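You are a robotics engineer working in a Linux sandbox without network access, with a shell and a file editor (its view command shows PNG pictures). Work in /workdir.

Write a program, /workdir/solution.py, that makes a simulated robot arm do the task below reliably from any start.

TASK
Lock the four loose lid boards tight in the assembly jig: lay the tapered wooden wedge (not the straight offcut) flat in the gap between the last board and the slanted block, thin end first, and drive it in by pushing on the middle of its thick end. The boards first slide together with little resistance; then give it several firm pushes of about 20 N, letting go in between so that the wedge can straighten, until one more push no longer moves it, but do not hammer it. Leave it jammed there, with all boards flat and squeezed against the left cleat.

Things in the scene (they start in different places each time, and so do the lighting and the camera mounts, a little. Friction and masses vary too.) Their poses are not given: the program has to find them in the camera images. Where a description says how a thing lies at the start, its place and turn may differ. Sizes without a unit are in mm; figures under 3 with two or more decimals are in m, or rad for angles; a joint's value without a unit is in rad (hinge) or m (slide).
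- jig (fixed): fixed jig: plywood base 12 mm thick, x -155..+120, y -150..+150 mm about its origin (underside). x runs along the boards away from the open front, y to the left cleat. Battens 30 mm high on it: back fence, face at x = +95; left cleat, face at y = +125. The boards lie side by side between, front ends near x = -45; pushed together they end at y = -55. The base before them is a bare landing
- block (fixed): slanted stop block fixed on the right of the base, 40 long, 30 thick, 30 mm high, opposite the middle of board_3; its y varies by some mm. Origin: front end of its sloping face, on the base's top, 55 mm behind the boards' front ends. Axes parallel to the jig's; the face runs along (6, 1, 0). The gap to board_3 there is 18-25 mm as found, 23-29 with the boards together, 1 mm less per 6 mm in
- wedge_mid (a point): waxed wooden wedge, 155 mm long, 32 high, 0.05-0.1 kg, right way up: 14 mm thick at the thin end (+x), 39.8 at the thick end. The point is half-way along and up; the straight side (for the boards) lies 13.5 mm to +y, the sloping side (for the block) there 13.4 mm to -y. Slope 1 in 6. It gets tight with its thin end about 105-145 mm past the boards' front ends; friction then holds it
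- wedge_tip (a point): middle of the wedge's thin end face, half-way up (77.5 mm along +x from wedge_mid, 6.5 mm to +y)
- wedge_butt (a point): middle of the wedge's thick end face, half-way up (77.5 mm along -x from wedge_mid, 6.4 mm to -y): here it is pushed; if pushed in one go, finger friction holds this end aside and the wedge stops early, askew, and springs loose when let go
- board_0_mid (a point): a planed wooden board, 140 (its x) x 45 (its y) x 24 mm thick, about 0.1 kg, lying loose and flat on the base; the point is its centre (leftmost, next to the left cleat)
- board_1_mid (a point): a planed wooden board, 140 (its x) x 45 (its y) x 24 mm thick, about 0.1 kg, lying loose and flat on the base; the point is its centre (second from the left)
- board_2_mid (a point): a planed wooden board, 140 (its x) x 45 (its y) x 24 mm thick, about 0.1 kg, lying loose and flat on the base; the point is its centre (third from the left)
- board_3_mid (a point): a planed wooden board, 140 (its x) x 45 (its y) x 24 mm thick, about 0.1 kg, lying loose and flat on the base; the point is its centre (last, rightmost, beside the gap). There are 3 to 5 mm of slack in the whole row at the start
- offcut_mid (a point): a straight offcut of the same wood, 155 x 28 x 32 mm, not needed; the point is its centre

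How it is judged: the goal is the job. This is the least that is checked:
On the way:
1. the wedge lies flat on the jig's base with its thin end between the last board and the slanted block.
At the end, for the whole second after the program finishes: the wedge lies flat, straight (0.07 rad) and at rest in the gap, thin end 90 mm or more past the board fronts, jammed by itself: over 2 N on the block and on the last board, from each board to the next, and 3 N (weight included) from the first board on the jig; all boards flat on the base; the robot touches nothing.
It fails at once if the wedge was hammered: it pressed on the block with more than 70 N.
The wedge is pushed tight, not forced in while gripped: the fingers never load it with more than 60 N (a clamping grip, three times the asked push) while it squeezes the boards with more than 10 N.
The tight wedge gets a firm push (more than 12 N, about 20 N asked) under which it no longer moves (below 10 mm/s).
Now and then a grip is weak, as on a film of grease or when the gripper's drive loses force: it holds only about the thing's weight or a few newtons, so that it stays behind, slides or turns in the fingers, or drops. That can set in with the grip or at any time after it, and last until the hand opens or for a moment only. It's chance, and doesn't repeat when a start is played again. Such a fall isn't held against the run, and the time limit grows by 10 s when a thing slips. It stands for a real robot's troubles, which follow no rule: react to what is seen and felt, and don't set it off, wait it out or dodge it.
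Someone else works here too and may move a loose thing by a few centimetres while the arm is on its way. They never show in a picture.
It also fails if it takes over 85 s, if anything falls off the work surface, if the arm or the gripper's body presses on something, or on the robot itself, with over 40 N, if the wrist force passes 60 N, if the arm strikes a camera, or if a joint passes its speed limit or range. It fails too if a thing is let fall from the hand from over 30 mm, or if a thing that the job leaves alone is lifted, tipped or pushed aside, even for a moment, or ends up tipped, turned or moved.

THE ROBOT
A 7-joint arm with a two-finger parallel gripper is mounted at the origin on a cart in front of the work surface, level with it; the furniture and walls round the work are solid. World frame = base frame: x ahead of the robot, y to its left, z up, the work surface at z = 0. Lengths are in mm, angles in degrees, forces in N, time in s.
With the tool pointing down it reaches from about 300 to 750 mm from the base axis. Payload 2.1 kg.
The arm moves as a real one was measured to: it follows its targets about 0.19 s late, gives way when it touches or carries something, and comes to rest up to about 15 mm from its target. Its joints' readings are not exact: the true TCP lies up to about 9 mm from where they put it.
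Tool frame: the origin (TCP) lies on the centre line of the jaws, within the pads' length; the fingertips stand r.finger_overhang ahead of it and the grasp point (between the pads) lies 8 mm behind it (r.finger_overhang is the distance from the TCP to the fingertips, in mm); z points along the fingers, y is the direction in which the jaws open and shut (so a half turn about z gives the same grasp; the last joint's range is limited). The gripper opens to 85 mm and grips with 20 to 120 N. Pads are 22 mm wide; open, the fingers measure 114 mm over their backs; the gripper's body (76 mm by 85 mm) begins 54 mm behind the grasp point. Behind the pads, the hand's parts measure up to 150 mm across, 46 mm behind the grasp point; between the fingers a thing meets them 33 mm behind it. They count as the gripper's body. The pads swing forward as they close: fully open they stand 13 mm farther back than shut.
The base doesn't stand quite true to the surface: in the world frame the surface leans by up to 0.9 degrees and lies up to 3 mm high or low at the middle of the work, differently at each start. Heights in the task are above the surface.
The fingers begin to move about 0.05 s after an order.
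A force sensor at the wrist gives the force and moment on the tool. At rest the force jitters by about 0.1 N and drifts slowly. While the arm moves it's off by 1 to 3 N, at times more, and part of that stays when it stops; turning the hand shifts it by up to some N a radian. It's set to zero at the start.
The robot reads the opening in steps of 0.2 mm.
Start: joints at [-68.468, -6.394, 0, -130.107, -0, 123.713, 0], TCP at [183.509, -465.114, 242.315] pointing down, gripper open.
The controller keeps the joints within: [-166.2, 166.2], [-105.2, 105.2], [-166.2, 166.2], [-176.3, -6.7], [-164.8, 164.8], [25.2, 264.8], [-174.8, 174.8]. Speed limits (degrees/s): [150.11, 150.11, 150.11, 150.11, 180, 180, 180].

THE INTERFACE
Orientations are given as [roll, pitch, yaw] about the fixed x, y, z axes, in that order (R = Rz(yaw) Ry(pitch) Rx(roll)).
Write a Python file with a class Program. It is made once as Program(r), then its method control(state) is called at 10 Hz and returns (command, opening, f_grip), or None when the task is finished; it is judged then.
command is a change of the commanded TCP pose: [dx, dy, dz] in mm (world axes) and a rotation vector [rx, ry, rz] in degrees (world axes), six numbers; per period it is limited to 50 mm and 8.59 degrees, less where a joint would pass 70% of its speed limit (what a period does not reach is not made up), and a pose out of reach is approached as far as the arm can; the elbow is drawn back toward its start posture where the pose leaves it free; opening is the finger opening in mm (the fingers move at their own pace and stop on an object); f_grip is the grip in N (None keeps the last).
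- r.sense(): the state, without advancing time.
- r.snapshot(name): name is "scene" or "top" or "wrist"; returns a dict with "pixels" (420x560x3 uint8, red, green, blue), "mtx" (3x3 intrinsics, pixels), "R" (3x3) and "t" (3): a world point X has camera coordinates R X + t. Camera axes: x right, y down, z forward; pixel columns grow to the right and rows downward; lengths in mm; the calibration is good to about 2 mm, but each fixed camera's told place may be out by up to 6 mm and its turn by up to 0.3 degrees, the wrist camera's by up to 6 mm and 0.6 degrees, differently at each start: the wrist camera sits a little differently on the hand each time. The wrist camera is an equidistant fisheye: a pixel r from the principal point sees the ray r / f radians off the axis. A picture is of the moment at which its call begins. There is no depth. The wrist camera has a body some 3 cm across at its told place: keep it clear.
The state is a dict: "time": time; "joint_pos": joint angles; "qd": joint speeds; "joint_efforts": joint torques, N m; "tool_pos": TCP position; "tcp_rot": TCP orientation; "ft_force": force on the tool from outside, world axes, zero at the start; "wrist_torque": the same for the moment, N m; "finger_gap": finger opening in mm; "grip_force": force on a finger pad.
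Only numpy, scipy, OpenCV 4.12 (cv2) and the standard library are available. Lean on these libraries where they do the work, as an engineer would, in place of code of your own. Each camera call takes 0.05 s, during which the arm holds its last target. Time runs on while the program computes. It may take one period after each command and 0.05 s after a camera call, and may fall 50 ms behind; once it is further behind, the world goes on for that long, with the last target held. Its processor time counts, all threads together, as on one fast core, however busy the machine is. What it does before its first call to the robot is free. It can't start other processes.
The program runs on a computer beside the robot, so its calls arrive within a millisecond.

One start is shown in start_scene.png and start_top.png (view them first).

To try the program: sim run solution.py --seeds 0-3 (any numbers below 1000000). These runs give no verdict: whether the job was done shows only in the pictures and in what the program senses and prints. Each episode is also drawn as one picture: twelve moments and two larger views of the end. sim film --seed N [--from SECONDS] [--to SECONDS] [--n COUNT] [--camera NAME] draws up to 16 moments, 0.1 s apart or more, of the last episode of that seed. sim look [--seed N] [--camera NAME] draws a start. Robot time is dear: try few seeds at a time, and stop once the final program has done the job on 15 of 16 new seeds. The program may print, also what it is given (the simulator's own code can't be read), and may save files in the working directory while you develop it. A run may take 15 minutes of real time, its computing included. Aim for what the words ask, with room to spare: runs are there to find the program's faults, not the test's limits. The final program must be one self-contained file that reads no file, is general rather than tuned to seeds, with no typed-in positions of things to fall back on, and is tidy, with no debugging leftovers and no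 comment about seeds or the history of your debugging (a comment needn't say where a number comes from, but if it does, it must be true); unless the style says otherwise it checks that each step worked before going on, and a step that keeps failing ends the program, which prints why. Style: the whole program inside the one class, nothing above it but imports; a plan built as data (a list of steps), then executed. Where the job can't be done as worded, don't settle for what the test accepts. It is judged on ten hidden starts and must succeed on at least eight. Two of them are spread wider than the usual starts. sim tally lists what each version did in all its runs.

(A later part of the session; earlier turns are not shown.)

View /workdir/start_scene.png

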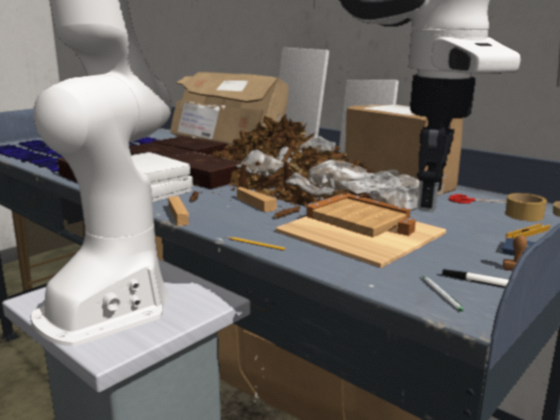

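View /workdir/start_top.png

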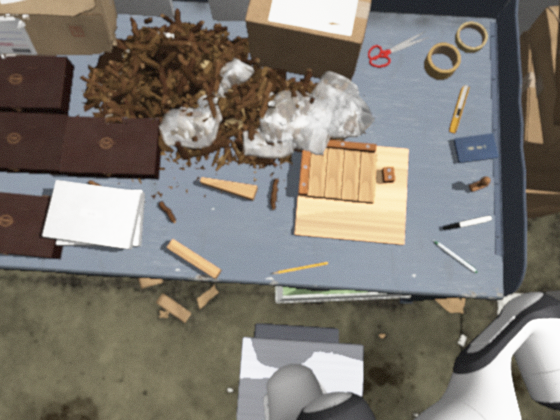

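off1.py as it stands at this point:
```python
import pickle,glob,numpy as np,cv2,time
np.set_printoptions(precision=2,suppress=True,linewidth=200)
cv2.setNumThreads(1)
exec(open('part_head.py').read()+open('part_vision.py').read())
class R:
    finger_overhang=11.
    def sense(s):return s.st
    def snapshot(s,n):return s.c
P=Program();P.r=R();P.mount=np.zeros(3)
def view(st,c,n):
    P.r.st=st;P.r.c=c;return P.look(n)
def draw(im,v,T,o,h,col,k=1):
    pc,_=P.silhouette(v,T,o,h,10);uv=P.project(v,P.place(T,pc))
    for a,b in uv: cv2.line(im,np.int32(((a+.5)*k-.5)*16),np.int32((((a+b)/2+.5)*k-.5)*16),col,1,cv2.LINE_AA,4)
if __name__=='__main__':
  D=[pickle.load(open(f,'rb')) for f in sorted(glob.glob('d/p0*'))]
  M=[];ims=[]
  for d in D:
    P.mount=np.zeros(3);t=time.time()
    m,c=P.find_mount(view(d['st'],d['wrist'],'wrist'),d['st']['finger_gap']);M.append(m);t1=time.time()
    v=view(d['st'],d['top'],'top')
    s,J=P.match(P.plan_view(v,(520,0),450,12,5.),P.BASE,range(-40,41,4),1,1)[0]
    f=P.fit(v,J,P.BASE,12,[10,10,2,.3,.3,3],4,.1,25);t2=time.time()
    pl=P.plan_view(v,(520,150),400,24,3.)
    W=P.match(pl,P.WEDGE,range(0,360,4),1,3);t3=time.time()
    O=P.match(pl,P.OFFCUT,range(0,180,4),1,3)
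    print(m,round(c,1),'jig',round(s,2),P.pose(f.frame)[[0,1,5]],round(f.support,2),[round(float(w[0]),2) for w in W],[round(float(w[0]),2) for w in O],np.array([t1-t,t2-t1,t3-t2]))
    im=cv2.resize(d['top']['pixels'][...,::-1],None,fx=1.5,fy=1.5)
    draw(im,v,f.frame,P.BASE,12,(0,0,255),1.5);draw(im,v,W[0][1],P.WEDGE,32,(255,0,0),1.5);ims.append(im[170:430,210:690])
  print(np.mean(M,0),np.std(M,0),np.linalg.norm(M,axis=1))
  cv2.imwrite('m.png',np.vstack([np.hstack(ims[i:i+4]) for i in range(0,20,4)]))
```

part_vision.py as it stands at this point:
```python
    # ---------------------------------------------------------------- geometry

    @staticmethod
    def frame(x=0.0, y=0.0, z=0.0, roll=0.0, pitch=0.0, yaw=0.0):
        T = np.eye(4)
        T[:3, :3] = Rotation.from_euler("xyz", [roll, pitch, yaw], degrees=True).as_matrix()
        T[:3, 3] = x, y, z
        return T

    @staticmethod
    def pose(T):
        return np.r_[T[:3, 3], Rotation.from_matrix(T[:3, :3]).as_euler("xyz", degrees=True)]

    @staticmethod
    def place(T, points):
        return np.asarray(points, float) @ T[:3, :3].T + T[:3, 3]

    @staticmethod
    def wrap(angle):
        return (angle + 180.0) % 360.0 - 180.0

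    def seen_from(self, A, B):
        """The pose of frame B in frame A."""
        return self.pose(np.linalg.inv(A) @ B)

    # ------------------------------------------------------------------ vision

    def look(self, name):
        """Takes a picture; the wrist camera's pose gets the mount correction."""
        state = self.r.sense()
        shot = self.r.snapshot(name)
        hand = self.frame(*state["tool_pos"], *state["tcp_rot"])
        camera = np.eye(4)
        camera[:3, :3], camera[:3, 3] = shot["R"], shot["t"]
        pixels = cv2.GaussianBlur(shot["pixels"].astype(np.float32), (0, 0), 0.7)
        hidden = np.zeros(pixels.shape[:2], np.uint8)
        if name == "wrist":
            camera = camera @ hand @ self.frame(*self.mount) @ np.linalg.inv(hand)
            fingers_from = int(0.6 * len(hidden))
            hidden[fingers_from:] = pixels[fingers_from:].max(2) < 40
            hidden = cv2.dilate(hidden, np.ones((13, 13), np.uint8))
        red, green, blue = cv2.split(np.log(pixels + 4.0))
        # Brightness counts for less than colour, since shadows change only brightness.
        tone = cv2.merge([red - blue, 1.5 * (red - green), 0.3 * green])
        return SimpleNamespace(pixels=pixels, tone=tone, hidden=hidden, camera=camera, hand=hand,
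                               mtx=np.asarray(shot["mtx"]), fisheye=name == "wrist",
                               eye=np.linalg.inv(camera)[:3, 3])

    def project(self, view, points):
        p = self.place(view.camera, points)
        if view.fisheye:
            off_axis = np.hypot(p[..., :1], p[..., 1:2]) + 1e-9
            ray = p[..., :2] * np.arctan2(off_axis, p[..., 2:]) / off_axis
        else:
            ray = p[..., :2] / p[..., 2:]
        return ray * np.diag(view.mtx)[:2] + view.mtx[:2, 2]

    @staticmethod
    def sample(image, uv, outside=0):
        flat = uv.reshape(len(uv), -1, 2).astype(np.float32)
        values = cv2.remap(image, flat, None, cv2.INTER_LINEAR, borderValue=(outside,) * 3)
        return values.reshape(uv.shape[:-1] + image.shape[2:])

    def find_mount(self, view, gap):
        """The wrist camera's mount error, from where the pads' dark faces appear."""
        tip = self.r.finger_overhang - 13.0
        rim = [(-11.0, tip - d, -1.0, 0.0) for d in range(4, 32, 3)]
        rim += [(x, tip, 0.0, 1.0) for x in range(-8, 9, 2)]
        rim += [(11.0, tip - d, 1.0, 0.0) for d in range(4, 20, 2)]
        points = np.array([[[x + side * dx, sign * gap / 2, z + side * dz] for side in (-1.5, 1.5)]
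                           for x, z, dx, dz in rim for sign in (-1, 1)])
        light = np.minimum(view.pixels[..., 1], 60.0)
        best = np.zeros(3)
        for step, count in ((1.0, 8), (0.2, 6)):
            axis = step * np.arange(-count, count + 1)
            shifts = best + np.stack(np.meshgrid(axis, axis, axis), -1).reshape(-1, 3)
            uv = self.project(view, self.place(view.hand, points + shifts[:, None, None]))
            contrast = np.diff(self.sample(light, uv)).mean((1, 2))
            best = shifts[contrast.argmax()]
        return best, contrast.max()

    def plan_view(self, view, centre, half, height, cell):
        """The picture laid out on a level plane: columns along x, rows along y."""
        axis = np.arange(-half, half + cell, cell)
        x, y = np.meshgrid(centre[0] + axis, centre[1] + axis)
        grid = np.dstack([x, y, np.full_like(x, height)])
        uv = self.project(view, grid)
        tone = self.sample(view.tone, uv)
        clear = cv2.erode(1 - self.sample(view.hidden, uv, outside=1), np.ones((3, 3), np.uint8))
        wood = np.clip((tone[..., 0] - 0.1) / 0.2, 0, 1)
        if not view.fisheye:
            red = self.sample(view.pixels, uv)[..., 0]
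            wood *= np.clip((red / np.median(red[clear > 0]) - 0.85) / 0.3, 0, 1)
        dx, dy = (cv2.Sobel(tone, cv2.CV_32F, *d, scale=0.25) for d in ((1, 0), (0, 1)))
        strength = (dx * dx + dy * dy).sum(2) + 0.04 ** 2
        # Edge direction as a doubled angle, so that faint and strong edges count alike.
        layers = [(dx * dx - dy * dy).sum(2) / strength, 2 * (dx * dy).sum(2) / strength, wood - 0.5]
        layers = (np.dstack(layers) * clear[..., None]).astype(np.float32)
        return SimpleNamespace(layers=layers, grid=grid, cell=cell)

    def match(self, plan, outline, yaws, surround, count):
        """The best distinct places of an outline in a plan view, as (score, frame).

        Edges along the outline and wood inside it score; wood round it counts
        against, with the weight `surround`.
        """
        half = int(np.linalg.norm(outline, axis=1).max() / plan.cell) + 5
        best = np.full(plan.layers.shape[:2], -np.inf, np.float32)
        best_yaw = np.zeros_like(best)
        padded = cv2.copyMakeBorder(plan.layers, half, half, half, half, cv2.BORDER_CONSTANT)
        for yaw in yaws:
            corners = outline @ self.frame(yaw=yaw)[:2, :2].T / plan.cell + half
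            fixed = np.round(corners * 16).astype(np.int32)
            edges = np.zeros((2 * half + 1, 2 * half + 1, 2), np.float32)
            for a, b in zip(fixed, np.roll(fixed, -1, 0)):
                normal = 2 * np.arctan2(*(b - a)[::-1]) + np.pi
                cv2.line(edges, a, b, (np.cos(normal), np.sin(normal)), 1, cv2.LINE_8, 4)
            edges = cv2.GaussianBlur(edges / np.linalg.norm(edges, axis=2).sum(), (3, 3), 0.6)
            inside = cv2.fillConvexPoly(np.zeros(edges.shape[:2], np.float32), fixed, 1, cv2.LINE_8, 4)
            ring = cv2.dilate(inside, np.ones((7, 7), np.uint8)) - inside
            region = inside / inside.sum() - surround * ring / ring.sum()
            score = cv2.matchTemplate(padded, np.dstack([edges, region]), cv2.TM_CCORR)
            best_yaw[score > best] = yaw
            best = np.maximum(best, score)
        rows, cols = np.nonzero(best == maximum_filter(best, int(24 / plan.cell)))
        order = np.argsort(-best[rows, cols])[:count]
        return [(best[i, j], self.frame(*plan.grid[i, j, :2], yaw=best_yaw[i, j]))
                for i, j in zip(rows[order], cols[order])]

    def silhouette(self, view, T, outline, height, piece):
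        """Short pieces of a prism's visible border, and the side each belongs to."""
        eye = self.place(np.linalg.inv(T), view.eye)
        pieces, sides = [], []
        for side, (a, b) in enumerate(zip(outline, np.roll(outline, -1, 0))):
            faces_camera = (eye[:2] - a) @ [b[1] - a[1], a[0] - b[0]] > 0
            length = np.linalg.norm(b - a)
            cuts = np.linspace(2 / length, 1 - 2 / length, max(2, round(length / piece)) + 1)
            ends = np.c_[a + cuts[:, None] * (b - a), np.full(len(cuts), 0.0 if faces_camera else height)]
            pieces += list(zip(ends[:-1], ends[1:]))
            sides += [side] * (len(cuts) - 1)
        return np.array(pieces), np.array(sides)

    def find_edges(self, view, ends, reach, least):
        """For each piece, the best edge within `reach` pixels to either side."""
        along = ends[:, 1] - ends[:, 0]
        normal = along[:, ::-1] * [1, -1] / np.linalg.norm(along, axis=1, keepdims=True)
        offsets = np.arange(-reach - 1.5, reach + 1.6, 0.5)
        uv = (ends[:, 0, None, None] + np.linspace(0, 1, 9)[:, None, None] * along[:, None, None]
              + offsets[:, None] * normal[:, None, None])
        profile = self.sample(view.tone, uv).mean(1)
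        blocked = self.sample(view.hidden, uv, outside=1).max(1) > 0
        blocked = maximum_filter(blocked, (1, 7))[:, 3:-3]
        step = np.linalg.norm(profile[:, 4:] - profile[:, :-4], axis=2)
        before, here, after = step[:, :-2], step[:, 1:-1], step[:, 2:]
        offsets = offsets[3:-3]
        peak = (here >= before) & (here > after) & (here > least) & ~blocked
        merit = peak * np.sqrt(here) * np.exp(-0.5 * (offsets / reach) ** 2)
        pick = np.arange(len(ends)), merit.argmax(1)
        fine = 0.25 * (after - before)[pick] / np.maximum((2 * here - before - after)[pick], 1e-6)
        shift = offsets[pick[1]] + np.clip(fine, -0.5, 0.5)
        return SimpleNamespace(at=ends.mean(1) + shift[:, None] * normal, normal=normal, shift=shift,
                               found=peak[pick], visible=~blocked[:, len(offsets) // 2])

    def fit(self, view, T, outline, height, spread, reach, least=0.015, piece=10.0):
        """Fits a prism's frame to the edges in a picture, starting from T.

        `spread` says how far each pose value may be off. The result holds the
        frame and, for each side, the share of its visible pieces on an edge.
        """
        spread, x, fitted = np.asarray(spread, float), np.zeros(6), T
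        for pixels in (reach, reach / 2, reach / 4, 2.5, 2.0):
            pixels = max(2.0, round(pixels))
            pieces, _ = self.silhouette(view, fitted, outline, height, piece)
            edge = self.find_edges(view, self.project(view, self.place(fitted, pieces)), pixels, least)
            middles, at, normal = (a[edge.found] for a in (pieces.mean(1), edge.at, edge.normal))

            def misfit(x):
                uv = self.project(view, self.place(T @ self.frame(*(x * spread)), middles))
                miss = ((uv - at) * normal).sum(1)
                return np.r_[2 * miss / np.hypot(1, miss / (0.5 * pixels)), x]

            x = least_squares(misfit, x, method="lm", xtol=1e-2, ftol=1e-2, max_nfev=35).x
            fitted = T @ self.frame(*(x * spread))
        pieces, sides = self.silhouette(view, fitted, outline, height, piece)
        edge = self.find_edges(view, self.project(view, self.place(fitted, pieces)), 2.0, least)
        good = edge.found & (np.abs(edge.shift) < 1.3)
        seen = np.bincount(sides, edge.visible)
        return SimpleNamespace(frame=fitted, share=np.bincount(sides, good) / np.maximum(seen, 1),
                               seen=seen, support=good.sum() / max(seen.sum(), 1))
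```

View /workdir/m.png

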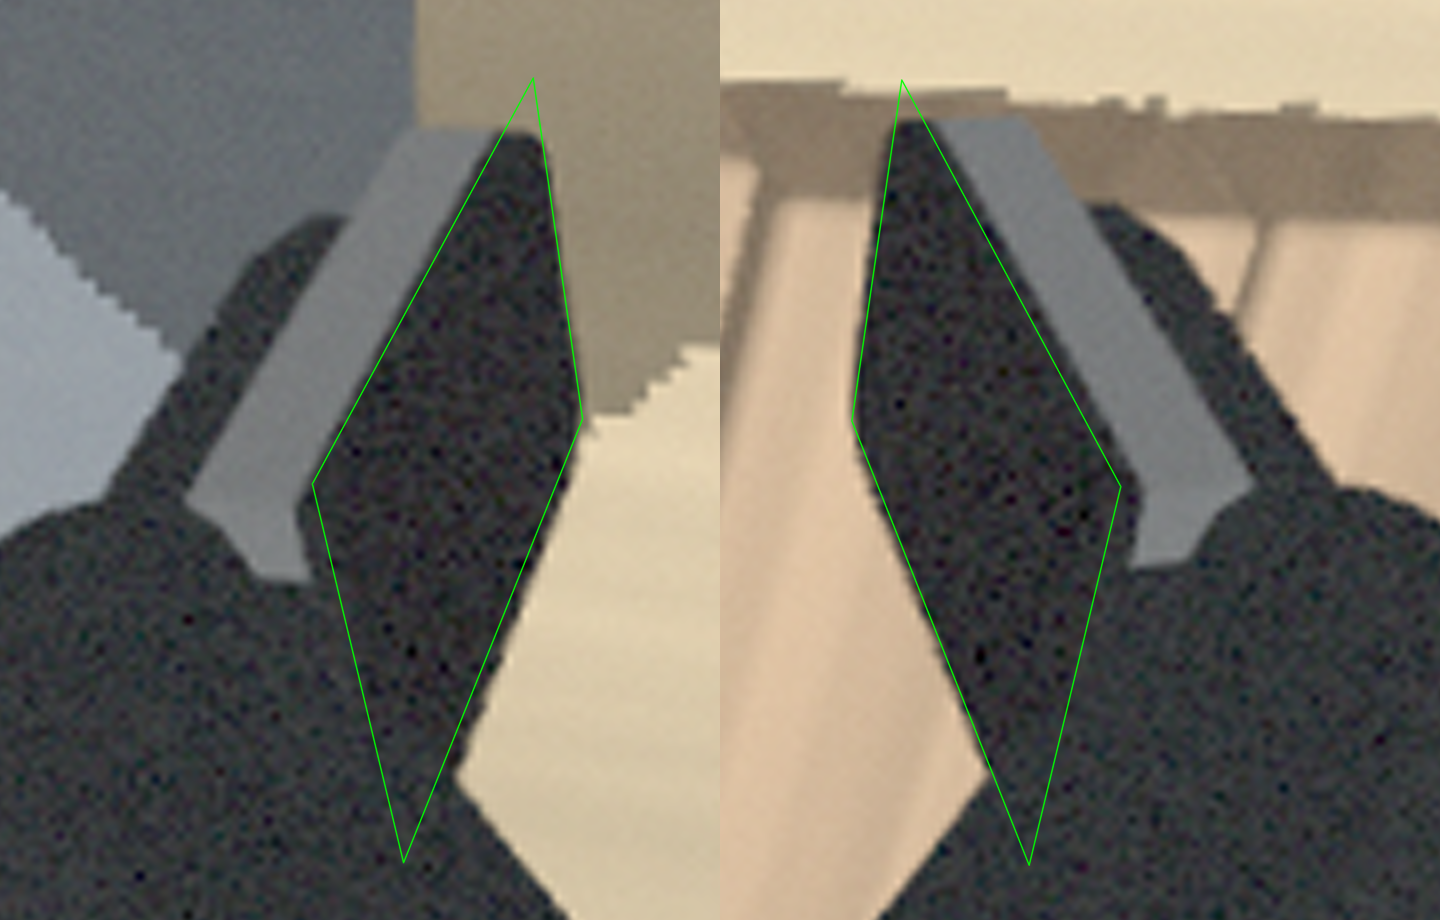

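```bash
cd /workdir; python3 - <<'E'
s=open('part_vision.py').read()
a=s.index("        rim = [(-11.0");b=s.index("        light = np.min")
s=s[:a]+'''        face, rubber = gap / 2, 1.3
        # Points on the rim of a pad's black rubber, each with a small step out of it.
        rim = [((-11.0, face + rubber, tip - d), (0, 0.5, 0)) for d in range(4, 32, 3)]
        rim += [((x, face, tip), (0, -0.5, 0)) for x in range(-8, 9, 2)]
        rim += [((11.0, face, tip - d), (0, -0.5, 0)) for d in range(4, 20, 2)]
        rim += [((-11.0, face + rubber / 2, tip), (-0.6, 0, 0))] * 4
        points = np.array([[np.subtract(p, out), np.add(p, out)] for p, out in rim])
        points = np.concatenate([points, points * [1, -1, 1]])
'''+s[b:]
s=s.replace("np.minimum(view.pixels[..., 1], 60.0)","np.minimum(view.pixels[..., 1], 90.0)")
s=s.replace('''    def silhouette(self, view, T, outline, height, piece):
        """Short pieces of a prism's visible border, and the side each belongs to."""''','''    def silhouette(self, view, T, outline, height, piece):
        """Short pieces of a prism's visible border, and the side each belongs to."""''')
s=s.replace('''        return np.array(pieces), np.array(sides)
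''','''        pieces, sides = np.array(pieces), np.array(sides)
        if outline is self.BASE:    # the battens cover part of its border
            x, y, _ = pieces.mean(1).T
            bare = (x < self.BOARD_FRONT - 30) | (y < self.BOARD_SIDE - 30)
            pieces, sides = pieces[bare], sides[bare]
        return pieces, sides
''')
open('part_vision.py','w').write(s)
E
cat > off4.py <<'E'
from off1 import *
D=[pickle.load(open(f,'rb')) for f in sorted(glob.glob('d/p0*'))];M=[]
for d in D:
    m,c=P.find_mount(view(d['st'],d['wrist'],'wrist'),d['st']['finger_gap']);M.append(m);print(m,c)
print(np.mean(M,0),np.std(M,0),np.linalg.norm(M,axis=1))
E
python3 off4.py; sed -i 's/else 8,.15)/else 8,.35)/' off2.py; python3 off2.py
```

```text
[ 3.8 -0.8 -4.8] 39.909985
[ 5.   0.6 -0.4] 43.821426
[ 3.2  5.4 -2.4] 37.874096
[ 0.4  1.2 -3.8] 41.86854
[-0.2  1.2  3.4] 34.938564
[-3.4  0.   1.4] 42.52232
[ 0.8 -0.6 -6.8] 41.414062
[ 0.8  3.  -2.6] 39.028156
[ 2.2  3.6 -6.4] 39.028896
[ 0.8 -1.  -2.6] 33.286175
[4.4 5.  1.4] 44.00183
[ 5.8  0.  -2.2] 38.771214
[-1.2  1.8 -5.2] 42.56032
[ 1.  -1.6 -3.8] 36.967484
[ 3.4  0.  -2.4] 37.17394
[-0.4  6.8 -5. ] 31.354475
[ 3.6  2.4 -4.4] 32.74133
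[-2.8  2.6 -5.8] 39.388905
[ 4.   0.6 -5.8] 43.606335
[ 2.4  4.6 -1.8] 35.29727
[ 1.68  1.74 -3.  ] [2.46 2.31 2.71] [6.17 5.05 6.72 4.   3.61 3.68 6.87 4.05 7.67 2.9  6.81 6.2  5.63 4.24 4.16 8.45 6.17 6.95 7.07 5.49]
(array([ 3.8, -0.8, -4.8]), np.float32(39.909985))
(array([ 3.8, -0.8, -3.8]), np.float32(40.611816))
(array([ 3.6, -0.8, -6.6]), np.float32(40.303165))
(array([ 3.6, -0.6, -3.2]), np.float32(45.92427))
(array([ 3.6, -0.8, -8.2]), np.float32(35.02479))
0 J [ 579.82 -163.18   -5.68   -0.58   -0.38   -6.85] [1. 1. 1. 1.] [ 8. 10. 25.  3.] 0.0187528133392334
  B [ 10.37 -78.66  10.62  -0.02  -0.01   0.04] [1. 1. 1. 1.]
1 J [ 578.61 -160.54   -5.8    -0.75   -0.38   -6.73] [1. 1. 1. 1.] [ 5. 13. 19.  3.] 0.013666152954101562
  B [ 10.28 -78.93  10.46  -0.03  -0.     0.05] [1. 0. 1. 1.]
2 J [ 578.13 -158.67   -5.06   -0.73   -0.29   -6.72] [1. 1. 1. 0.] [ 8. 30. 13.  0.] 0.013239145278930664
  B [ 11.51 -79.14  13.05  -0.    -0.     0.13] [1. 1. 0. 0.]
[(np.float32(1.3453308), array([588., 291.,   0.,   0.,   0.,  51.])), (np.float32(0.73499656), array([ 628.,  343.,    0.,    0.,    0., -135.])), (np.float32(0.6876359), array([658., 305.,   0.,   0.,   0., -84.])), (np.float32(0.6611923), array([678., 269.,   0.,   0.,   0., 117.]))] 0.6321613788604736
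3 W [586.85 289.59  -0.56  -0.06  -0.16  50.87] [ -37.61   -2.23 -127.54    0.55    0.46   -3.74] [1. 1. 1. 1.] [16.  4. 16.  2.] 0.643857479095459
4 W [584.63 290.74  -1.17  -0.11  -0.16  51.02] [  3.99  -1.41 -64.76  -0.25  -1.07  -3.65] [1. 1. 1. 0.] [16.  4. 16.  0.] 0.011649847030639648
5 W [583.55 291.47  -1.18  -0.14  -0.06  51.09] [  6.45  -1.65 -21.87  -0.3   -0.92  -3.58] [1. 1. 1. 0.] [11.  4. 11.  0.] 0.010941743850708008
6 W [582.89 292.58  -0.89  -0.16  -0.16  51.  ] [  6.41  -0.16 -22.07  -0.28  -0.95  -3.67] [1. 1. 1. 0.] [6. 4. 7. 0.] 0.011269807815551758
7 W [591.59 296.66  59.79  -0.86  -1.41  51.03] [  6.46  -0.14 -22.36  -0.26  -0.87  -3.65] [1. 1. 1. 0.] [6. 4. 7. 0.] 0.011440753936767578
8 J [ 578.   -158.89   -4.89   -0.71   -0.25   -6.72] [1. 1. 1. 0.] [ 8. 30. 15.  0.] 0.012656211853027344
8 W [ 497.68 -215.13   64.56   -0.02    0.53   -4.15] [  6.56  -0.4  -23.74  -0.32   0.22  -3.95] [1. 1. 1. 0.] [6. 4. 7. 0.] 0.024402618408203125
9 J [ 578.85 -160.53   -4.73   -0.81   -0.25   -6.78] [0. 1. 1. 0.] [ 0.  8. 22.  0.] 0.013550281524658203
9 W [ 592.34 -216.53   64.55   -0.18   -2.16   -3.3 ] [  6.5   -0.01 -20.97  -0.27  -1.33  -3.63] [0.5 1.  1.  0. ] [6. 4. 7. 0.] 0.024381160736083984
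10 J [ 578.05 -157.4    -4.87   -0.68   -0.21   -6.69] [1.   0.71 1.   0.  ] [ 1. 28. 11.  0.] 0.013488292694091797
10 W [ 483.94 -217.35   38.29    0.34   -0.57   -4.29] [  6.42  -0.15 -21.54  -0.26  -1.56  -3.64] [1. 1. 1. 0.] [6. 4. 7. 0.] 0.0245516300201416
```

```bash
cd /workdir; cat > off5.py <<'E'
from off1 import *
from scipy.optimize import least_squares
log,sh=pickle.load(open(sorted(glob.glob('d/p1*'))[-1],'rb'))
D=[pickle.load(open(f,'rb')) for f in sorted(glob.glob('d/p0*'))]
items=[(d['st'],d['wrist']) for d in D]+sh[:4]
def segs(gap,rub,hw,L=37.5,tip=-2):
    f=gap/2;S=[]
    for d in(4,13,22):S.append([(-hw,f+rub,tip-d),(-hw,f+rub,tip-d-9)])
    for x in(-8,0):S.append([(x,f,tip),(x+8,f,tip)])
    for d in(3,11):S.append([(hw,f,tip-d),(hw,f,tip-d-8)])
    S.append([(-hw,f+.3,tip),(-hw,f+rub+.0,tip)])
    S=np.array(S);return np.r_[S,S*[1,-1,1]]
obs=[]
for st,c in items:
    P.mount=np.zeros(3);v=view(st,c,'wrist');m,_=P.find_mount(v,st['finger_gap']);v.hidden[:]=0
    g=v.pixels[...,1];v.tone=np.dstack([g,g,g])/200
    e=P.find_edges(v,P.project(v,P.place(v.hand,segs(st['finger_gap'],1.3,11)+m)),3.,.05)
    obs.append((v,st['finger_gap'],e,m))
def res(x,free):
    out=[]
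    for i,(v,gap,e,m) in enumerate(obs):
        uv=P.project(v,P.place(v.hand,segs(gap+x[2]*free,x[0],x[1]).mean(1)+x[3+3*i:6+3*i]))
        out.append(((uv-e.at)*e.normal).sum(1)*e.found)
    return np.concatenate(out)
for free in(0,1):
  r=least_squares(res,np.r_[1.3,11,0,np.ravel([o[3] for o in obs])],args=(free,),loss='soft_l1',f_scale=.3)
  M=r.x[3:].reshape(-1,3);print(r.x[:3],M[:20].mean(0),M[:20].std(0),M[[0,20,21,22,23]]);print(r.fun.reshape(-1,16).mean(0),r.fun.std())
E
python3 off5.py
```

```text
[ 2.42 10.3  24.48] [ 2.51  1.72 -1.96] [2.51 2.33 2.52] [[ 4.78 -0.73 -3.16]
 [ 4.72 -0.73 -2.23]
 [ 4.73 -0.8  -3.49]
 [ 4.7  -0.73 -1.59]
 [ 4.73 -0.79 -4.48]]
[ 0.02  0.01 -0.01  0.11  0.04 -0.11 -0.06  0.64  0.04  0.02 -0.04  0.14  0.08 -0.07 -0.08 -0.05] 0.5196738580170839
[ 2.82 11.99 13.96] [15.38  2.12 18.92] [2.92 2.71 2.93] [[18.03 -0.73 17.54]
 [18.02 -0.73 18.71]
 [18.04 -0.82 17.25]
 [18.   -0.74 19.46]
 [18.03 -0.8  16.1 ]]
[ 0.01  0.01 -0.    0.11  0.05 -0.11 -0.06  0.64  0.05  0.02 -0.05  0.14  0.08 -0.07 -0.08 -0.05] 0.5199801170881452
```

```bash
cd /workdir; python3 - <<'E'
s=open('part_vision.py').read()
s=s.replace("face, rubber = gap / 2, 1.3","face, rubber, half = gap / 2, 2.4, 10.3").replace("((-11.0,","((-half,").replace("((11.0,","((half,").replace("1], 90.0)","1], 55.0)")
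open('part_vision.py','w').write(s)
E
python3 off4.py | tail -22; python3 off2.py | head -5
```

```text
[ 5.  -0.6 -3.8] 22.1589
[ 6.2  0.6 -1. ] 28.988989
[ 4.4  5.4 -3. ] 18.741129
[ 1.4  1.2 -4.6] 20.239717
[0.8 1.2 2.4] 21.642317
[-2.2  0.   0.6] 25.109417
[ 2.  -0.6 -6. ] 27.223715
[ 2.   3.  -3.2] 30.352903
[ 3.2  3.6 -3.8] 25.780743
[ 2.  -1.  -3.6] 14.308807
[5.6 5.2 0.8] 23.190807
[ 6.8 -0.2 -0.2] 19.234724
[-0.2  1.8 -5.6] 25.42458
[ 2.  -1.6 -4.8] 12.427923
[ 4.6  0.  -3. ] 14.629494
[ 0.6  6.8 -5.8] 17.04468
[ 4.8  2.4 -5.4] 14.344088
[-1.8  2.6 -5.8] 23.53015
[ 5.2  0.6 -6.2] 24.010012
[7.4 2.6 4.6] 13.8218
[ 2.99  1.65 -2.87] [2.69 2.24 3.01] [6.31 6.31 7.58 4.96 2.8  2.28 6.35 4.82 6.14 4.24 7.68 6.81 5.89 5.44 5.49 8.96 7.61 6.61 8.11 9.09]
(array([ 5. , -0.6, -3.8]), np.float32(22.1589))
(array([ 4.8, -0.6, -3.8]), np.float32(29.6835))
(array([ 4.8, -0.6, -3.8]), np.float32(28.403048))
(array([ 4.8, -0.6, -3.6]), np.float32(27.547745))
(array([ 5. , -0.8, -4.6]), np.float32(18.279903))
```

```bash
cd /workdir; python3 - <<'E'
s=open('part_vision.py').read()
a=s.index("    def find_mount");b=s.index("    def plan_view")
s=s[:a]+'''    def find_mount(self, views):
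        """The wrist camera's mount error, from where the open pads appear."""
        tip, face = self.r.finger_overhang - 13.0, self.state["finger_gap"] / 2
        rubber, half = 2.4, 10.3    # the black facing's thickness and half width
        # Points on the facing's rim, each with a small step out of it.
        rim = [((-half, face + rubber, tip - d), (0, 0.7, 0)) for d in range(4, 32, 3)]
        rim += [((x, face, tip), (0, -0.7, 0)) for x in range(-8, 9, 2)]
        rim += [((half, face, tip - d), (0, -0.7, 0)) for d in range(4, 20, 2)]
        rim += [((-half, face + rubber / 2, tip), (-0.8, 0, 0))] * 4
        points = np.array([[np.subtract(p, out), np.add(p, out)] for p, out in rim])
        points = np.concatenate([points, points * [1, -1, 1]])
        best = np.zeros(3)
        for step, count in ((1.0, 9), (0.2, 6)):
            axis = step * np.arange(-count, count + 1)
            shifts = best + np.stack(np.meshgrid(axis, axis, axis), -1).reshape(-1, 3)
            uv = self.project(views[0], self.place(views[0].hand, points + shifts[:, None, None]))
            light = np.mean([np.minimum(view.pixels[..., 1], 60.0) for view in views], axis=0)
            contrast = np.diff(self.sample(light, uv)).mean((1, 2))
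            best = shifts[contrast.argmax()]
        return best, contrast.max()

'''+s[b:]
open('part_vision.py','w').write(s)
E
cat > part_plan.py <<'E'
    GRIP_AT = (-13.0, -1.0, 18.0, 180.0, 0.0, 4.76)     # the hand in the wedge's frame
    GRIP_FORCE, GRIP_OPENING, FULL_OPENING = 28.0, 50.0, 85.0
    CARRY_HEIGHT = 55.0         # of the wedge's bottom above the work surface
    PUSH_FORCE, PUSH_LEAN = 20.0, 12.0
    PERIOD = 0.1

    def __init__(self, r):
        self.r = r
        self.state = r.sense()
        start = np.r_[self.state["tool_pos"], self.state["tcp_rot"]]
        start[3] %= 360.0
        self.home = start
        self.sent = start                   # the commanded pose
        self.wanted = [start] * 3           # the latest wanted poses, newest last
        self.trim = np.zeros(6)             # what makes up for the arm's friction and sag
        self.last_pose = start
        self.opening = self.FULL_OPENING
        self.mount = np.zeros(3)
        self.jig = self.block_y = self.wedge = None
        self.guesses = []                   # frames at which to look for the wedge
        self.in_hand = self.held_gap = None
        # Each step gives None if it worked, else the reason why not.
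        # (name, action, step to go on from after a failure, tries allowed)
        self.plan = [
            ("survey", self.survey, "survey", 2),
            ("measure jig", self.measure_jig, "measure jig", 3),
            ("find wedge", self.find_wedge, "find wedge", 4),
            ("grasp", self.grasp, "find wedge", 4),
            ("carry", self.carry, "find wedge", 4),
            ("lay", self.lay, "find wedge", 3),
            ("check laid", self.check_laid, "find wedge", 3),
            ("drive", self.drive, "check laid", 3),
            ("tighten", self.tighten, "check laid", 2),
            ("inspect", self.inspect, "check laid", 2),
        ]
        self.task = self.execute()

    def control(self, state):
        self.state = state
        return next(self.task, None)

    def execute(self):
        names = [step[0] for step in self.plan]
        failures = dict.fromkeys(names, 0)
        index = 0
        while index < len(self.plan):
            name, action, fallback, tries = self.plan[index]
            trouble = yield from action()
            if trouble is None:
                index += 1
                continue
            failures[name] += 1
            print(f"{self.state['time']:.1f} s, {name}: {trouble}")
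            if failures[name] >= tries:
                print(f"Stopped: '{name}' failed {tries} times.")
                return
            index = names.index(fallback)
        print("Done: the wedge is jammed and the boards are locked.")

    # ------------------------------------------------------------------- steps

    def survey(self):
        """Finds the jig and the likely wedges in the top camera's picture."""
        yield from self.hold(1)
        self.first_wrist_view = self.look("wrist")
        view = self.look("top")
        plan = self.plan_view(view, (520, 0), 450, self.BASE_HEIGHT, 5.0)
        score, rough = self.match(plan, self.BASE, range(-40, 41, 4), 1.0, 1)[0]
        if score < 1.0:
            return "no jig in the top picture"
        self.jig = self.fit(view, rough, self.BASE, self.BASE_HEIGHT,
                            [10, 10, 2, 0.3, 0.3, 3], 4, least=0.1, piece=25).frame
        self.guesses = self.wedge_guesses(view)
        return None if self.guesses else "no wedge in the top picture"

    def measure_jig(self):
        """Calibrates the wrist camera, then measures the jig and its block from close by."""
        yield from self.move(self.jig @ self.frame(-25, -60, 130, 180), 350, settle=5)
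        self.mount = np.zeros(3)
        self.mount, contrast = self.find_mount([self.look("wrist"), self.first_wrist_view])
        if contrast < 8:
            return "the pads are not seen"
        view = self.look("wrist")
        base = self.fit(view, self.jig, self.BASE, self.BASE_HEIGHT, [10, 10, 8, 1, 1, 2], 28, least=0.3)
        if base.support < 0.7:
            return "the base's edges are not seen"
        self.jig = base.frame
        usual = self.frame(self.BLOCK_FRONT, self.BOARD_SIDE - self.BLOCK_GAP, self.BASE_HEIGHT)
        block = self.fit(view, self.jig @ usual, self.BLOCK, self.BLOCK_HEIGHT,
                         [1, 4, 1, 0.1, 0.1, 0.5], 9, least=0.06)
        if block.support < 0.5:
            return "the block is not seen"
        self.block_y = self.seen_from(self.jig, block.frame)[1]
        return None

    def find_wedge(self):
        """Looks for the wedge with the wrist camera, above the best guess."""
        if self.guesses:
            yield from self.rise(120)
        else:
            yield from self.rise(self.home[2])
            yield from self.travel(self.home, 400, settle=3)
            self.guesses = self.wedge_guesses(self.look("top"))
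            if not self.guesses:
                return "no wedge in the top picture"
        guess = self.pose(self.guesses.pop(0))
        self.opening = self.FULL_OPENING
        level = self.frame(*guess[:2], yaw=guess[5])
        yield from self.move(level @ self.frame(30, 0, 135, 180, 0, self.GRIP_AT[5]), 350, settle=4)
        self.wedge = self.search_wedge(self.look("wrist"), guess[:2])
        return "no wedge where it was expected" if self.wedge is None else None

    def grasp(self):
        """Grips the wedge across its thickness, at its centre of mass."""
        self.opening = self.GRIP_OPENING
        self.guesses = [self.wedge]
        for height, speed, within in ((48, 200, 3.0), (0, 70, 2.5)):
            target = self.frame(z=height) @ self.grip_frame()
            touched = yield from self.move(target, speed, within=within,
                                           stop=self.feels(8.0) if height == 0 else None)
            if touched:
                return "the fingers met something on the way down"
            seen = self.fit_wedge(self.look("wrist"), self.wedge, [4, 4, 3, 0.7, 1.5, 2], 12)
            if not self.is_wedge(seen):
                return "the wedge is no longer there"
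            self.wedge = seen.frame
        self.opening = 0.0
        yield from self.hold(7)
        self.held_gap = self.state["finger_gap"]
        view = self.look("wrist")
        seen = self.fit_wedge(view, self.wedge, [3, 4, 1.5, 0.5, 0.5, 5], 24)
        if not (20 < self.held_gap < 36 and self.is_wedge(seen)):
            yield from self.release()
            return f"no proper grip (opening {self.held_gap:.1f} mm)"
        self.in_hand = np.linalg.inv(view.hand) @ seen.frame
        return None

    def carry(self):
        """Lifts the wedge and brings it over the landing, round the cleat and the boards."""
        x, y, z = self.seen_from(self.jig, self.held_wedge())[:3]
        lift = max(self.CARRY_HEIGHT - z, 25.0)
        yield from self.move(self.frame(z=lift) @ self.hand(), 120, settle=3)
        if not self.still_held():
            yield from self.put_down()
            return "the wedge slipped as it was lifted"
        route = [(-130, 235)] if y > 235 else []
        for x, y in route + [(-130, -78)]:
            spot = self.jig @ self.frame(x, y, z + lift)
            if (yield from self.move(self.hand_for(spot), 260, settle=0, stop=self.grip_changed)):
                break
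        yield from self.hold(4)
        if not self.still_held():
            if not self.grip_changed():
                yield from self.move(self.hand_for(self.jig @ self.frame(-100, -105, z + lift)), 100)
            yield from self.put_down()
            return "the wedge slipped on the way"
        return None

    def lay(self):
        """Lowers the wedge beside the last board, slides its thin end into the gap, lets go."""
        side = (self.BOARD_SIDE + self.block_y + 16.0) / 2      # centres the thin end in the gap
        glide = self.BASE_HEIGHT + 7.0
        # (thin end's x, straight side's y, bottom's z, speed, tolerance, force that stops the move)
        path = [(-4, -66, self.CARRY_HEIGHT, 120, 2.5, 10.0),
                (-4, -66, glide, 60, 2.0, 6.0),
                (0, side, glide, 30, 1.2, 6.0),
                (26, side, glide, 35, 2.0, 6.0)]
        for tip, y, z, speed, within, force in path:
            self.refit_jig()
            target = self.hand_for(self.jig @ self.frame(tip - 77.5, y - 13.5, z))
            feels = self.feels(force)
            if (yield from self.move(target, speed, within=within,
                                     stop=lambda: feels() or self.grip_changed())):
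                break
        yield from self.put_down()
        return None

    def check_laid(self):
        """Confirms that the wedge lies flat with its thin end in the gap."""
        yield from self.view_gap()
        if self.wedge is None:
            return "the wedge is not seen on the jig"
        self.guesses = [self.wedge]
        x, y, _ = self.in_jig([77.5, 6.5, 0])
        _, _, z, _, pitch, yaw = self.seen_from(self.jig, self.wedge)
        if not (x > self.BLOCK_FRONT + 2 and self.block_y < y < self.BOARD_SIDE and abs(yaw) < 10):
            return f"the thin end is not in the gap (at {x:.0f}, {y:.0f} mm, turned {yaw:.0f} degrees)"
        if z > self.BASE_HEIGHT + 8 or abs(pitch) > 6:
            return "the wedge does not lie flat"
        return None

    def drive(self):
        """Slides the wedge in with the shut fingers until it meets resistance."""
        self.opening = 0.0
        x, y, _ = self.in_jig([-77.5, -6.4, 0])
        yield from self.move(self.pusher(x - 16, y, 42), 200, within=4.0)
        if (yield from self.move(self.pusher(x - 16, y), 70, within=1.5, stop=self.feels(7.0))):
            return "the fingers met something behind the wedge"
        tight = self.BLOCK_FRONT + 6 * (self.BOARD_SIDE - self.block_y - 14.0) - 155.0
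        feels = self.feels(6.0)
        for to, speed in ((tight - 20, 35), (min(tight + 20, self.BOARD_FRONT - 3), 14)):
            if to > x and (yield from self.move(self.pusher(to, self.BOARD_SIDE - 19.9), speed,
                                                settle=0, stop=feels, even=True)):
                break
        else:
            return "the wedge did not get tight"
        depth = self.fingertip()[0] + 155.0 - self.BOARD_FRONT
        yield from self.back_off()
        return f"the wedge is stuck only {depth:.0f} mm in" if depth < 75 else None

    def tighten(self):
        """Gives firm pushes, letting go in between, until they no longer move the wedge."""
        reached = []
        while len(reached) < 10:
            position = yield from self.push()
            yield from self.back_off()
            if position is None:
                return "a push did not reach its force"
            reached.append(position)
            if len(reached) >= 4 and np.diff(reached)[-2:].max() < 0.3:
                return None
        return "the wedge still moves with each push"

    def inspect(self):
        """Moves clear and confirms that the wedge has stayed deep and straight."""
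        butt = self.fingertip()[0]
        self.wedge = self.jig @ self.frame(butt + 82.0, self.BOARD_SIDE - 13.5, self.BASE_HEIGHT)
        yield from self.move(self.pusher(butt - 10, self.fingertip()[1]), 60, settle=0)
        yield from self.view_gap()
        if self.wedge is None:
            return "the wedge is not seen on the jig"
        depth = self.in_jig([77.5, 6.5, 0])[0] - self.BOARD_FRONT
        yaw = self.seen_from(self.jig, self.wedge)[5]
        print(f"The wedge is {depth:.0f} mm in and {yaw:.1f} degrees askew.")
        return None if depth > 92 and abs(yaw) < 3 else "the wedge is not seated"

    # ------------------------------------------------------- finding the wedge

    def wedge_guesses(self, view):
        """Wooden pieces in the top picture, the most wedge-like first."""
        plan = self.plan_view(view, (520, 100), 420, 24.0, 3.5)
        wedges = self.match(plan, self.WEDGE, range(0, 360, 4), 1.0, 3)
        offcuts = self.match(plan, self.OFFCUT, range(0, 180, 4), 1.0, 4)

        def merit(found):
            score, T = found
            rival = max((s for s, U in offcuts if np.linalg.norm((T - U)[:2, 3]) < 40), default=score)
            return score + 2 * (score - rival)

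        return [T for score, T in sorted(wedges, key=merit, reverse=True) if score > 1.0][:2]

    def fit_wedge(self, view, T, spread, reach):
        return self.fit(view, T, self.WEDGE, self.WEDGE_HEIGHT, spread, reach)

    @staticmethod
    def is_wedge(seen):
        """Both long sides must be found: they tell the wedge from the offcut."""
        return seen.support >= 0.65 and min(seen.share[0], seen.share[2]) >= 0.5

    def search_wedge(self, view, centre):
        """The wedge's frame, at any turn and up to about 10 cm from `centre`, or None."""
        plan = self.plan_view(view, centre, 180, self.WEDGE_HEIGHT + 4, 2.5)
        fits = [self.fit_wedge(view, T, [5, 5, 10, 1, 4, 3], 7)
                for _, T in self.match(plan, self.WEDGE, range(0, 360, 3), 0.2, 5)]
        fits = [seen for seen in fits if self.is_wedge(seen) and seen.seen.sum() >= 20]
        return max(fits, key=lambda seen: seen.support).frame if fits else None

    def view_gap(self):
        """Looks down on the gap and measures the wedge there; None if it is not found."""
        yield from self.rise(self.jig[2, 3] + 75)
        self.opening = self.FULL_OPENING
        centre = self.in_jig([0, 0, 0])[0]
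        yield from self.move(self.jig @ self.frame(centre + 35, -72, 110, 180), 200, settle=4)
        view = self.refit_jig()
        seen = self.fit_wedge(view, self.wedge, [4, 2, 1.5, 0.5, 1, 1.5], 8)
        self.wedge = seen.frame if self.is_wedge(seen) else self.search_wedge(view, self.wedge[:2, 3])

    def refit_jig(self):
        """Measures the jig again from here, as the arm's errors change from place to place."""
        view = self.look("wrist")
        base = self.fit(view, self.jig, self.BASE, self.BASE_HEIGHT, [3, 3, 0.5, 0.1, 0.1, 0.7], 10, least=0.3)
        if base.support > 0.6:
            self.jig = base.frame
        return view

    def in_jig(self, point):
        """A point of the wedge in the jig's frame."""
        return self.place(np.linalg.inv(self.jig) @ self.wedge, point)

    # ------------------------------------------------------- holding the wedge

    def grip_frame(self):
        """Where the hand grips: upright, unless the wedge clearly lies on a slope."""
        x, y, z, _, pitch, yaw = self.pose(self.wedge)
        return self.frame(x, y, z, 0, pitch if abs(pitch) > 3 else 0, yaw) @ self.frame(*self.GRIP_AT)

    def held_wedge(self):
        return self.hand() @ self.in_hand

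    def hand_for(self, wedge):
        return wedge @ np.linalg.inv(self.in_hand)

    def grip_changed(self):
        return abs(self.state["finger_gap"] - self.held_gap) > 3.0

    def still_held(self):
        """Whether the wedge sits in the hand much as before; a small shift is taken on."""
        view = self.look("wrist")
        before = view.hand @ self.in_hand
        seen = self.fit_wedge(view, before, [3, 1, 3, 0.5, 2, 2], 12)
        shift = np.abs(self.seen_from(before, seen.frame))
        if self.grip_changed() or not self.is_wedge(seen) or (shift > [8, 4, 6, 5, 4, 6]).any():
            return False
        self.in_hand = np.linalg.inv(view.hand) @ seen.frame
        return True

    def put_down(self):
        """Lowers whatever is still between the fingers until it rests, and lets go."""
        if self.state["finger_gap"] > 8:
            yield from self.hold(2)
            feels = self.feels(3.5, along=[0, 0, 1])
            for above, speed in ((self.BASE_HEIGHT + 12, 50), (-4, 16)):
                drop = self.seen_from(self.jig, self.held_wedge())[2] - above
                if drop > 0 and (yield from self.travel(
                        self.wanted[-1] - [0, 0, drop, 0, 0, 0], speed, settle=0, even=True,
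                        stop=lambda: feels() or self.state["finger_gap"] < 8)):
                    break
        self.wedge = self.held_wedge()
        self.guesses = [self.wedge]
        yield from self.release()

    def release(self):
        self.opening = self.GRIP_OPENING
        yield from self.hold(5)

    # ----------------------------------------------------------------- pushing

    def pusher(self, x, y, above=0.0):
        """The hand that puts its fingertips' leading edge at (x, y) in the jig, at mid wedge height."""
        z = self.BASE_HEIGHT + self.WEDGE_HEIGHT / 2 + above
        edge = self.frame(-11.0, 0, -self.r.finger_overhang)
        return self.jig @ self.frame(x, y, z, 180, -self.PUSH_LEAN) @ edge

    def fingertip(self):
        """The fingertips' leading edge in the jig's frame."""
        return self.place(np.linalg.inv(self.jig) @ self.hand(), [11.0, 0, self.r.finger_overhang])

    def push(self):
        """One firm push; gives how far the fingers got, or None if the force was not reached."""
        axes = self.jig[:3, :3]
        zero, start = self.state["ft_force"].copy(), self.wanted[-1]
        offset, firm = np.zeros(3), []
        for _ in range(60):
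            load = (zero - self.state["ft_force"]) @ axes       # on the wedge
            firm = firm + [self.fingertip()[0]] if load[0] > self.PUSH_FORCE - 2.5 else []
            if len(firm) >= 5 and firm[-1] - firm[-4] < 0.3:
                return firm[-1]
            offset[0] += np.clip(0.1 * (self.PUSH_FORCE - load[0]), -2.0, 1.6)
            if load[0] > 3:     # no drag to the side, and a little downwards so that it stays flat
                offset[1:] += np.clip(0.1 * ([0.0, -1.5] - load[1:]), -0.6, 0.6)
            yield self.command(start + np.r_[axes @ offset, 0, 0, 0], learn=load[0] < 3)
        return None

    def back_off(self):
        """Lets go of the wedge's thick end."""
        target = self.pusher(self.fingertip()[0] - 5.0, self.BOARD_SIDE - 19.9)
        yield from self.move(target, 50, within=1.5, learn=False)

E
cat > part_motion.py <<'E'
    # ------------------------------------------------------------------ motion

    def hand(self):
        return self.frame(*self.state["tool_pos"], *self.state["tcp_rot"])

    def hand_pose(self):
        """The measured pose, its angles unwrapped to go with the wanted ones."""
        near = self.wanted[-1][3:]
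        return np.r_[self.state["tool_pos"], near + self.wrap(self.state["tcp_rot"] - near)]

    def feels(self, limit, along=None):
        """A test for the wrist force having changed from now by more than `limit`."""
        zero = self.state["ft_force"].copy()

        def test():
            change = self.state["ft_force"] - zero
            return (np.linalg.norm(change) if along is None else change @ along) > limit

        return test

    def command(self, wanted, learn=True):
        """One period's order. The trim integrates the error left after the arm's delay."""
        pose = self.hand_pose()
        if learn:
            scale = np.array([1, 1, 1, 0.25, 0.25, 0.25])
            error = (0.3 * self.wanted[-2] + 0.7 * self.wanted[-3] - pose) / scale
            pace = np.linalg.norm(self.wanted[-1] - self.wanted[-3])
            # A joint held by friction needs a brisker trim to break loose.
            stuck = (np.abs(pose - self.last_pose) < 0.1 * scale) & (np.abs(error) > 0.6)
            step = 0.22 * error / (1 + pace / 25) + 0.5 * stuck * np.sign(error)
            self.trim = np.clip(self.trim + np.clip(step, -1.5, 1.5) * scale, -16 * scale, 16 * scale)
        self.last_pose = pose
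        self.wanted = self.wanted[1:] + [wanted]
        before, self.sent = self.sent, wanted + self.trim
        turn = self.frame(*self.sent)[:3, :3] @ self.frame(*before)[:3, :3].T
        change = np.r_[(self.sent - before)[:3], Rotation.from_matrix(turn).as_rotvec(degrees=True)]
        return change, self.opening, self.GRIP_FORCE

    def hold(self, periods):
        for _ in range(periods):
            yield self.command(self.wanted[-1], learn=False)

    def rise(self, z):
        """Goes straight up to height z, if below it."""
        if self.wanted[-1][2] < z - 1:
            yield from self.travel(np.r_[self.wanted[-1][:2], z, self.wanted[-1][3:]], 200, settle=0)

    def move(self, T, speed, **options):
        """Travels to a hand frame, turning the way that keeps the last joint in range."""
        goal = self.pose(T)
        goal[3] %= 360.0
        bearing = np.degrees(np.arctan2(goal[1], goal[0]))
        goal[5] = bearing + np.clip(self.wrap(goal[5] - bearing), -166.0, 166.0)
        return (yield from self.travel(goal, speed, **options))

    def travel(self, goal, speed, settle=15, within=0.0, stop=None, even=False, learn=True):
        """Goes straight to a pose, then waits up to `settle` periods to be `within` mm of it.

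        Gives True if the test `stop` ended the move; the arm then stays where it is.
        """
        start = self.wanted[-1]
        span = goal - start
        duration = max(np.linalg.norm(span[:3]) / speed, np.linalg.norm(span[3:]) / 70.0)
        count = int(np.ceil(duration / self.PERIOD))
        ramp = 1 if even else int(np.clip(np.ceil(max(speed / 70, np.linalg.norm(span[3:]) / 20)), 2, 5))
        pace = np.convolve(np.ones(max(count, 1)), np.ones(ramp))
        shares = np.cumsum(pace) / pace.sum()
        for i in range(len(shares) + settle):
            if stop is not None and stop():
                yield self.command(np.r_[self.hand_pose()[:3], self.wanted[-2][3:]], learn=False)
                return True
            error = np.abs(self.hand_pose() - goal)
            if i > len(shares) and (error < within * np.array([1.5, 1, 1.5, 0.6, 0.6, 0.35])).all():
                break
            yield self.command(start + span * shares[min(i, len(shares) - 1)], learn or i > len(shares))
        return False

E
cat > dev_tail.py <<'E'


import pickle as _pk, time as _tm
class Dev(Program):
    def __init__(s, r):
        s.L=dict(ticks=[],shots=[],fits=[],steps=[]); s.cur=''
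        super().__init__(r)
        def wrap(n,f):
            def g():
                s.cur=n; s.L['steps'].append((s.state['time'],n))
                return (yield from f())
            return g
        s.plan=[(n,wrap(n,f),b,t) for n,f,b,t in s.plan]
        s.fn=f'/workdir/d/run_{_tm.time():.2f}.pkl'; s.saved=0; s.pushes=[]
        np.set_printoptions(precision=1,suppress=True,linewidth=200)
    def look(s,name):
        r=s.r
        class W:
            finger_overhang=r.finger_overhang
            def sense(_): _.st=r.sense(); return _.st
            def snapshot(_,n):
                c=r.snapshot(n); s.L['shots'].append((n,_.st,c,s.mount.copy(),s.cur)); return c
        s.r=W(); v=super().look(name); s.r=r; v.idx=len(s.L['shots'])-1
        return v
    def fit(s,view,T,outline,height,spread,reach,**k):
        f=super().fit(view,T,outline,height,spread,reach,**k)
        s.L['fits'].append((view.idx,'BASE' if outline is s.BASE else 'BLOCK' if outline is s.BLOCK else 'WEDGE',height,T,spread,reach,k,vars(f),s.jig))
        return f
    def push(s):
        n=len(s.L['ticks']);z=s.state['ft_force'].copy()
        p=yield from super().push()
        F=np.array([z-t[0]['ft_force'] for t in s.L['ticks'][n:]])@s.jig[:3,:3]
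        s.pushes.append(f"{p and round(p,2)}/{F[:,0].max():.0f}N/{F[-1,1]:.0f},{F[-1,2]:.0f}")
        return p
    def control(s,st):
        out=super().control(st)
        s.L['ticks'].append((st,s.wanted[-1],s.trim.copy(),s.cur,s.jig,s.opening))
        if out is None or (st['time']>80 and not s.saved):
            s.saved=1; _pk.dump(s.L,open(s.fn,'wb'))
            print(s.fn[11:],'mount',s.mount,'block',s.block_y and round(s.block_y,1),' '.join(f'{n[:5]}@{t:.0f}' for t,n in s.L['steps']))
            print('pushes',*s.pushes)
            if s.wedge is not None: print('final',s.seen_from(s.jig,s.wedge),'butt',s.in_jig([-77.5,-6.4,0]))
        return out
Program=Dev
E
cat > build.sh <<'E'
cat part_head.py part_plan.py part_motion.py part_vision.py | sed -e :a -e '/^\n*$/{$d;N;ba' -e '}' > solution.py; cat solution.py dev_tail.py > dev.py
E
sed -i -e :a -e '/^\n*$/{$d;N;ba' -e '}' part_head.py; sh build.sh; sim run dev.py --seeds 0-0
```

```text
seed 0: ran (53.72 s, 2.42 s of it while the program computed)
  peaks (forces smoothed over 0.04 s; joint_speed as a share of its limit): {'wrist_N': 18.27, 'joint_speed': 0.36}
  printed:
    36.4 s, tighten: a push did not reach its force
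    52.4 s, tighten: a push did not reach its force
    Stopped: 'tighten' failed 2 times.
    run_1799223718.27.pkl mount [ 4.8 -0.6 -3.6] block -78.4 surve@0 measu@0 find @4 grasp@6 carry@10 lay@14 check@20 drive@21 tight@28 check@36 drive@38 tight@45
    pushes None/18N/0,-3 None/18N/0,-3
    final [ -9.5 -67.9  12.6   0.7  -0.8   0.2] butt [-86.9 -74.7  11.5]
seed 0 drawn, picture: /workdir/pics/film_22_0.png
1 run
```

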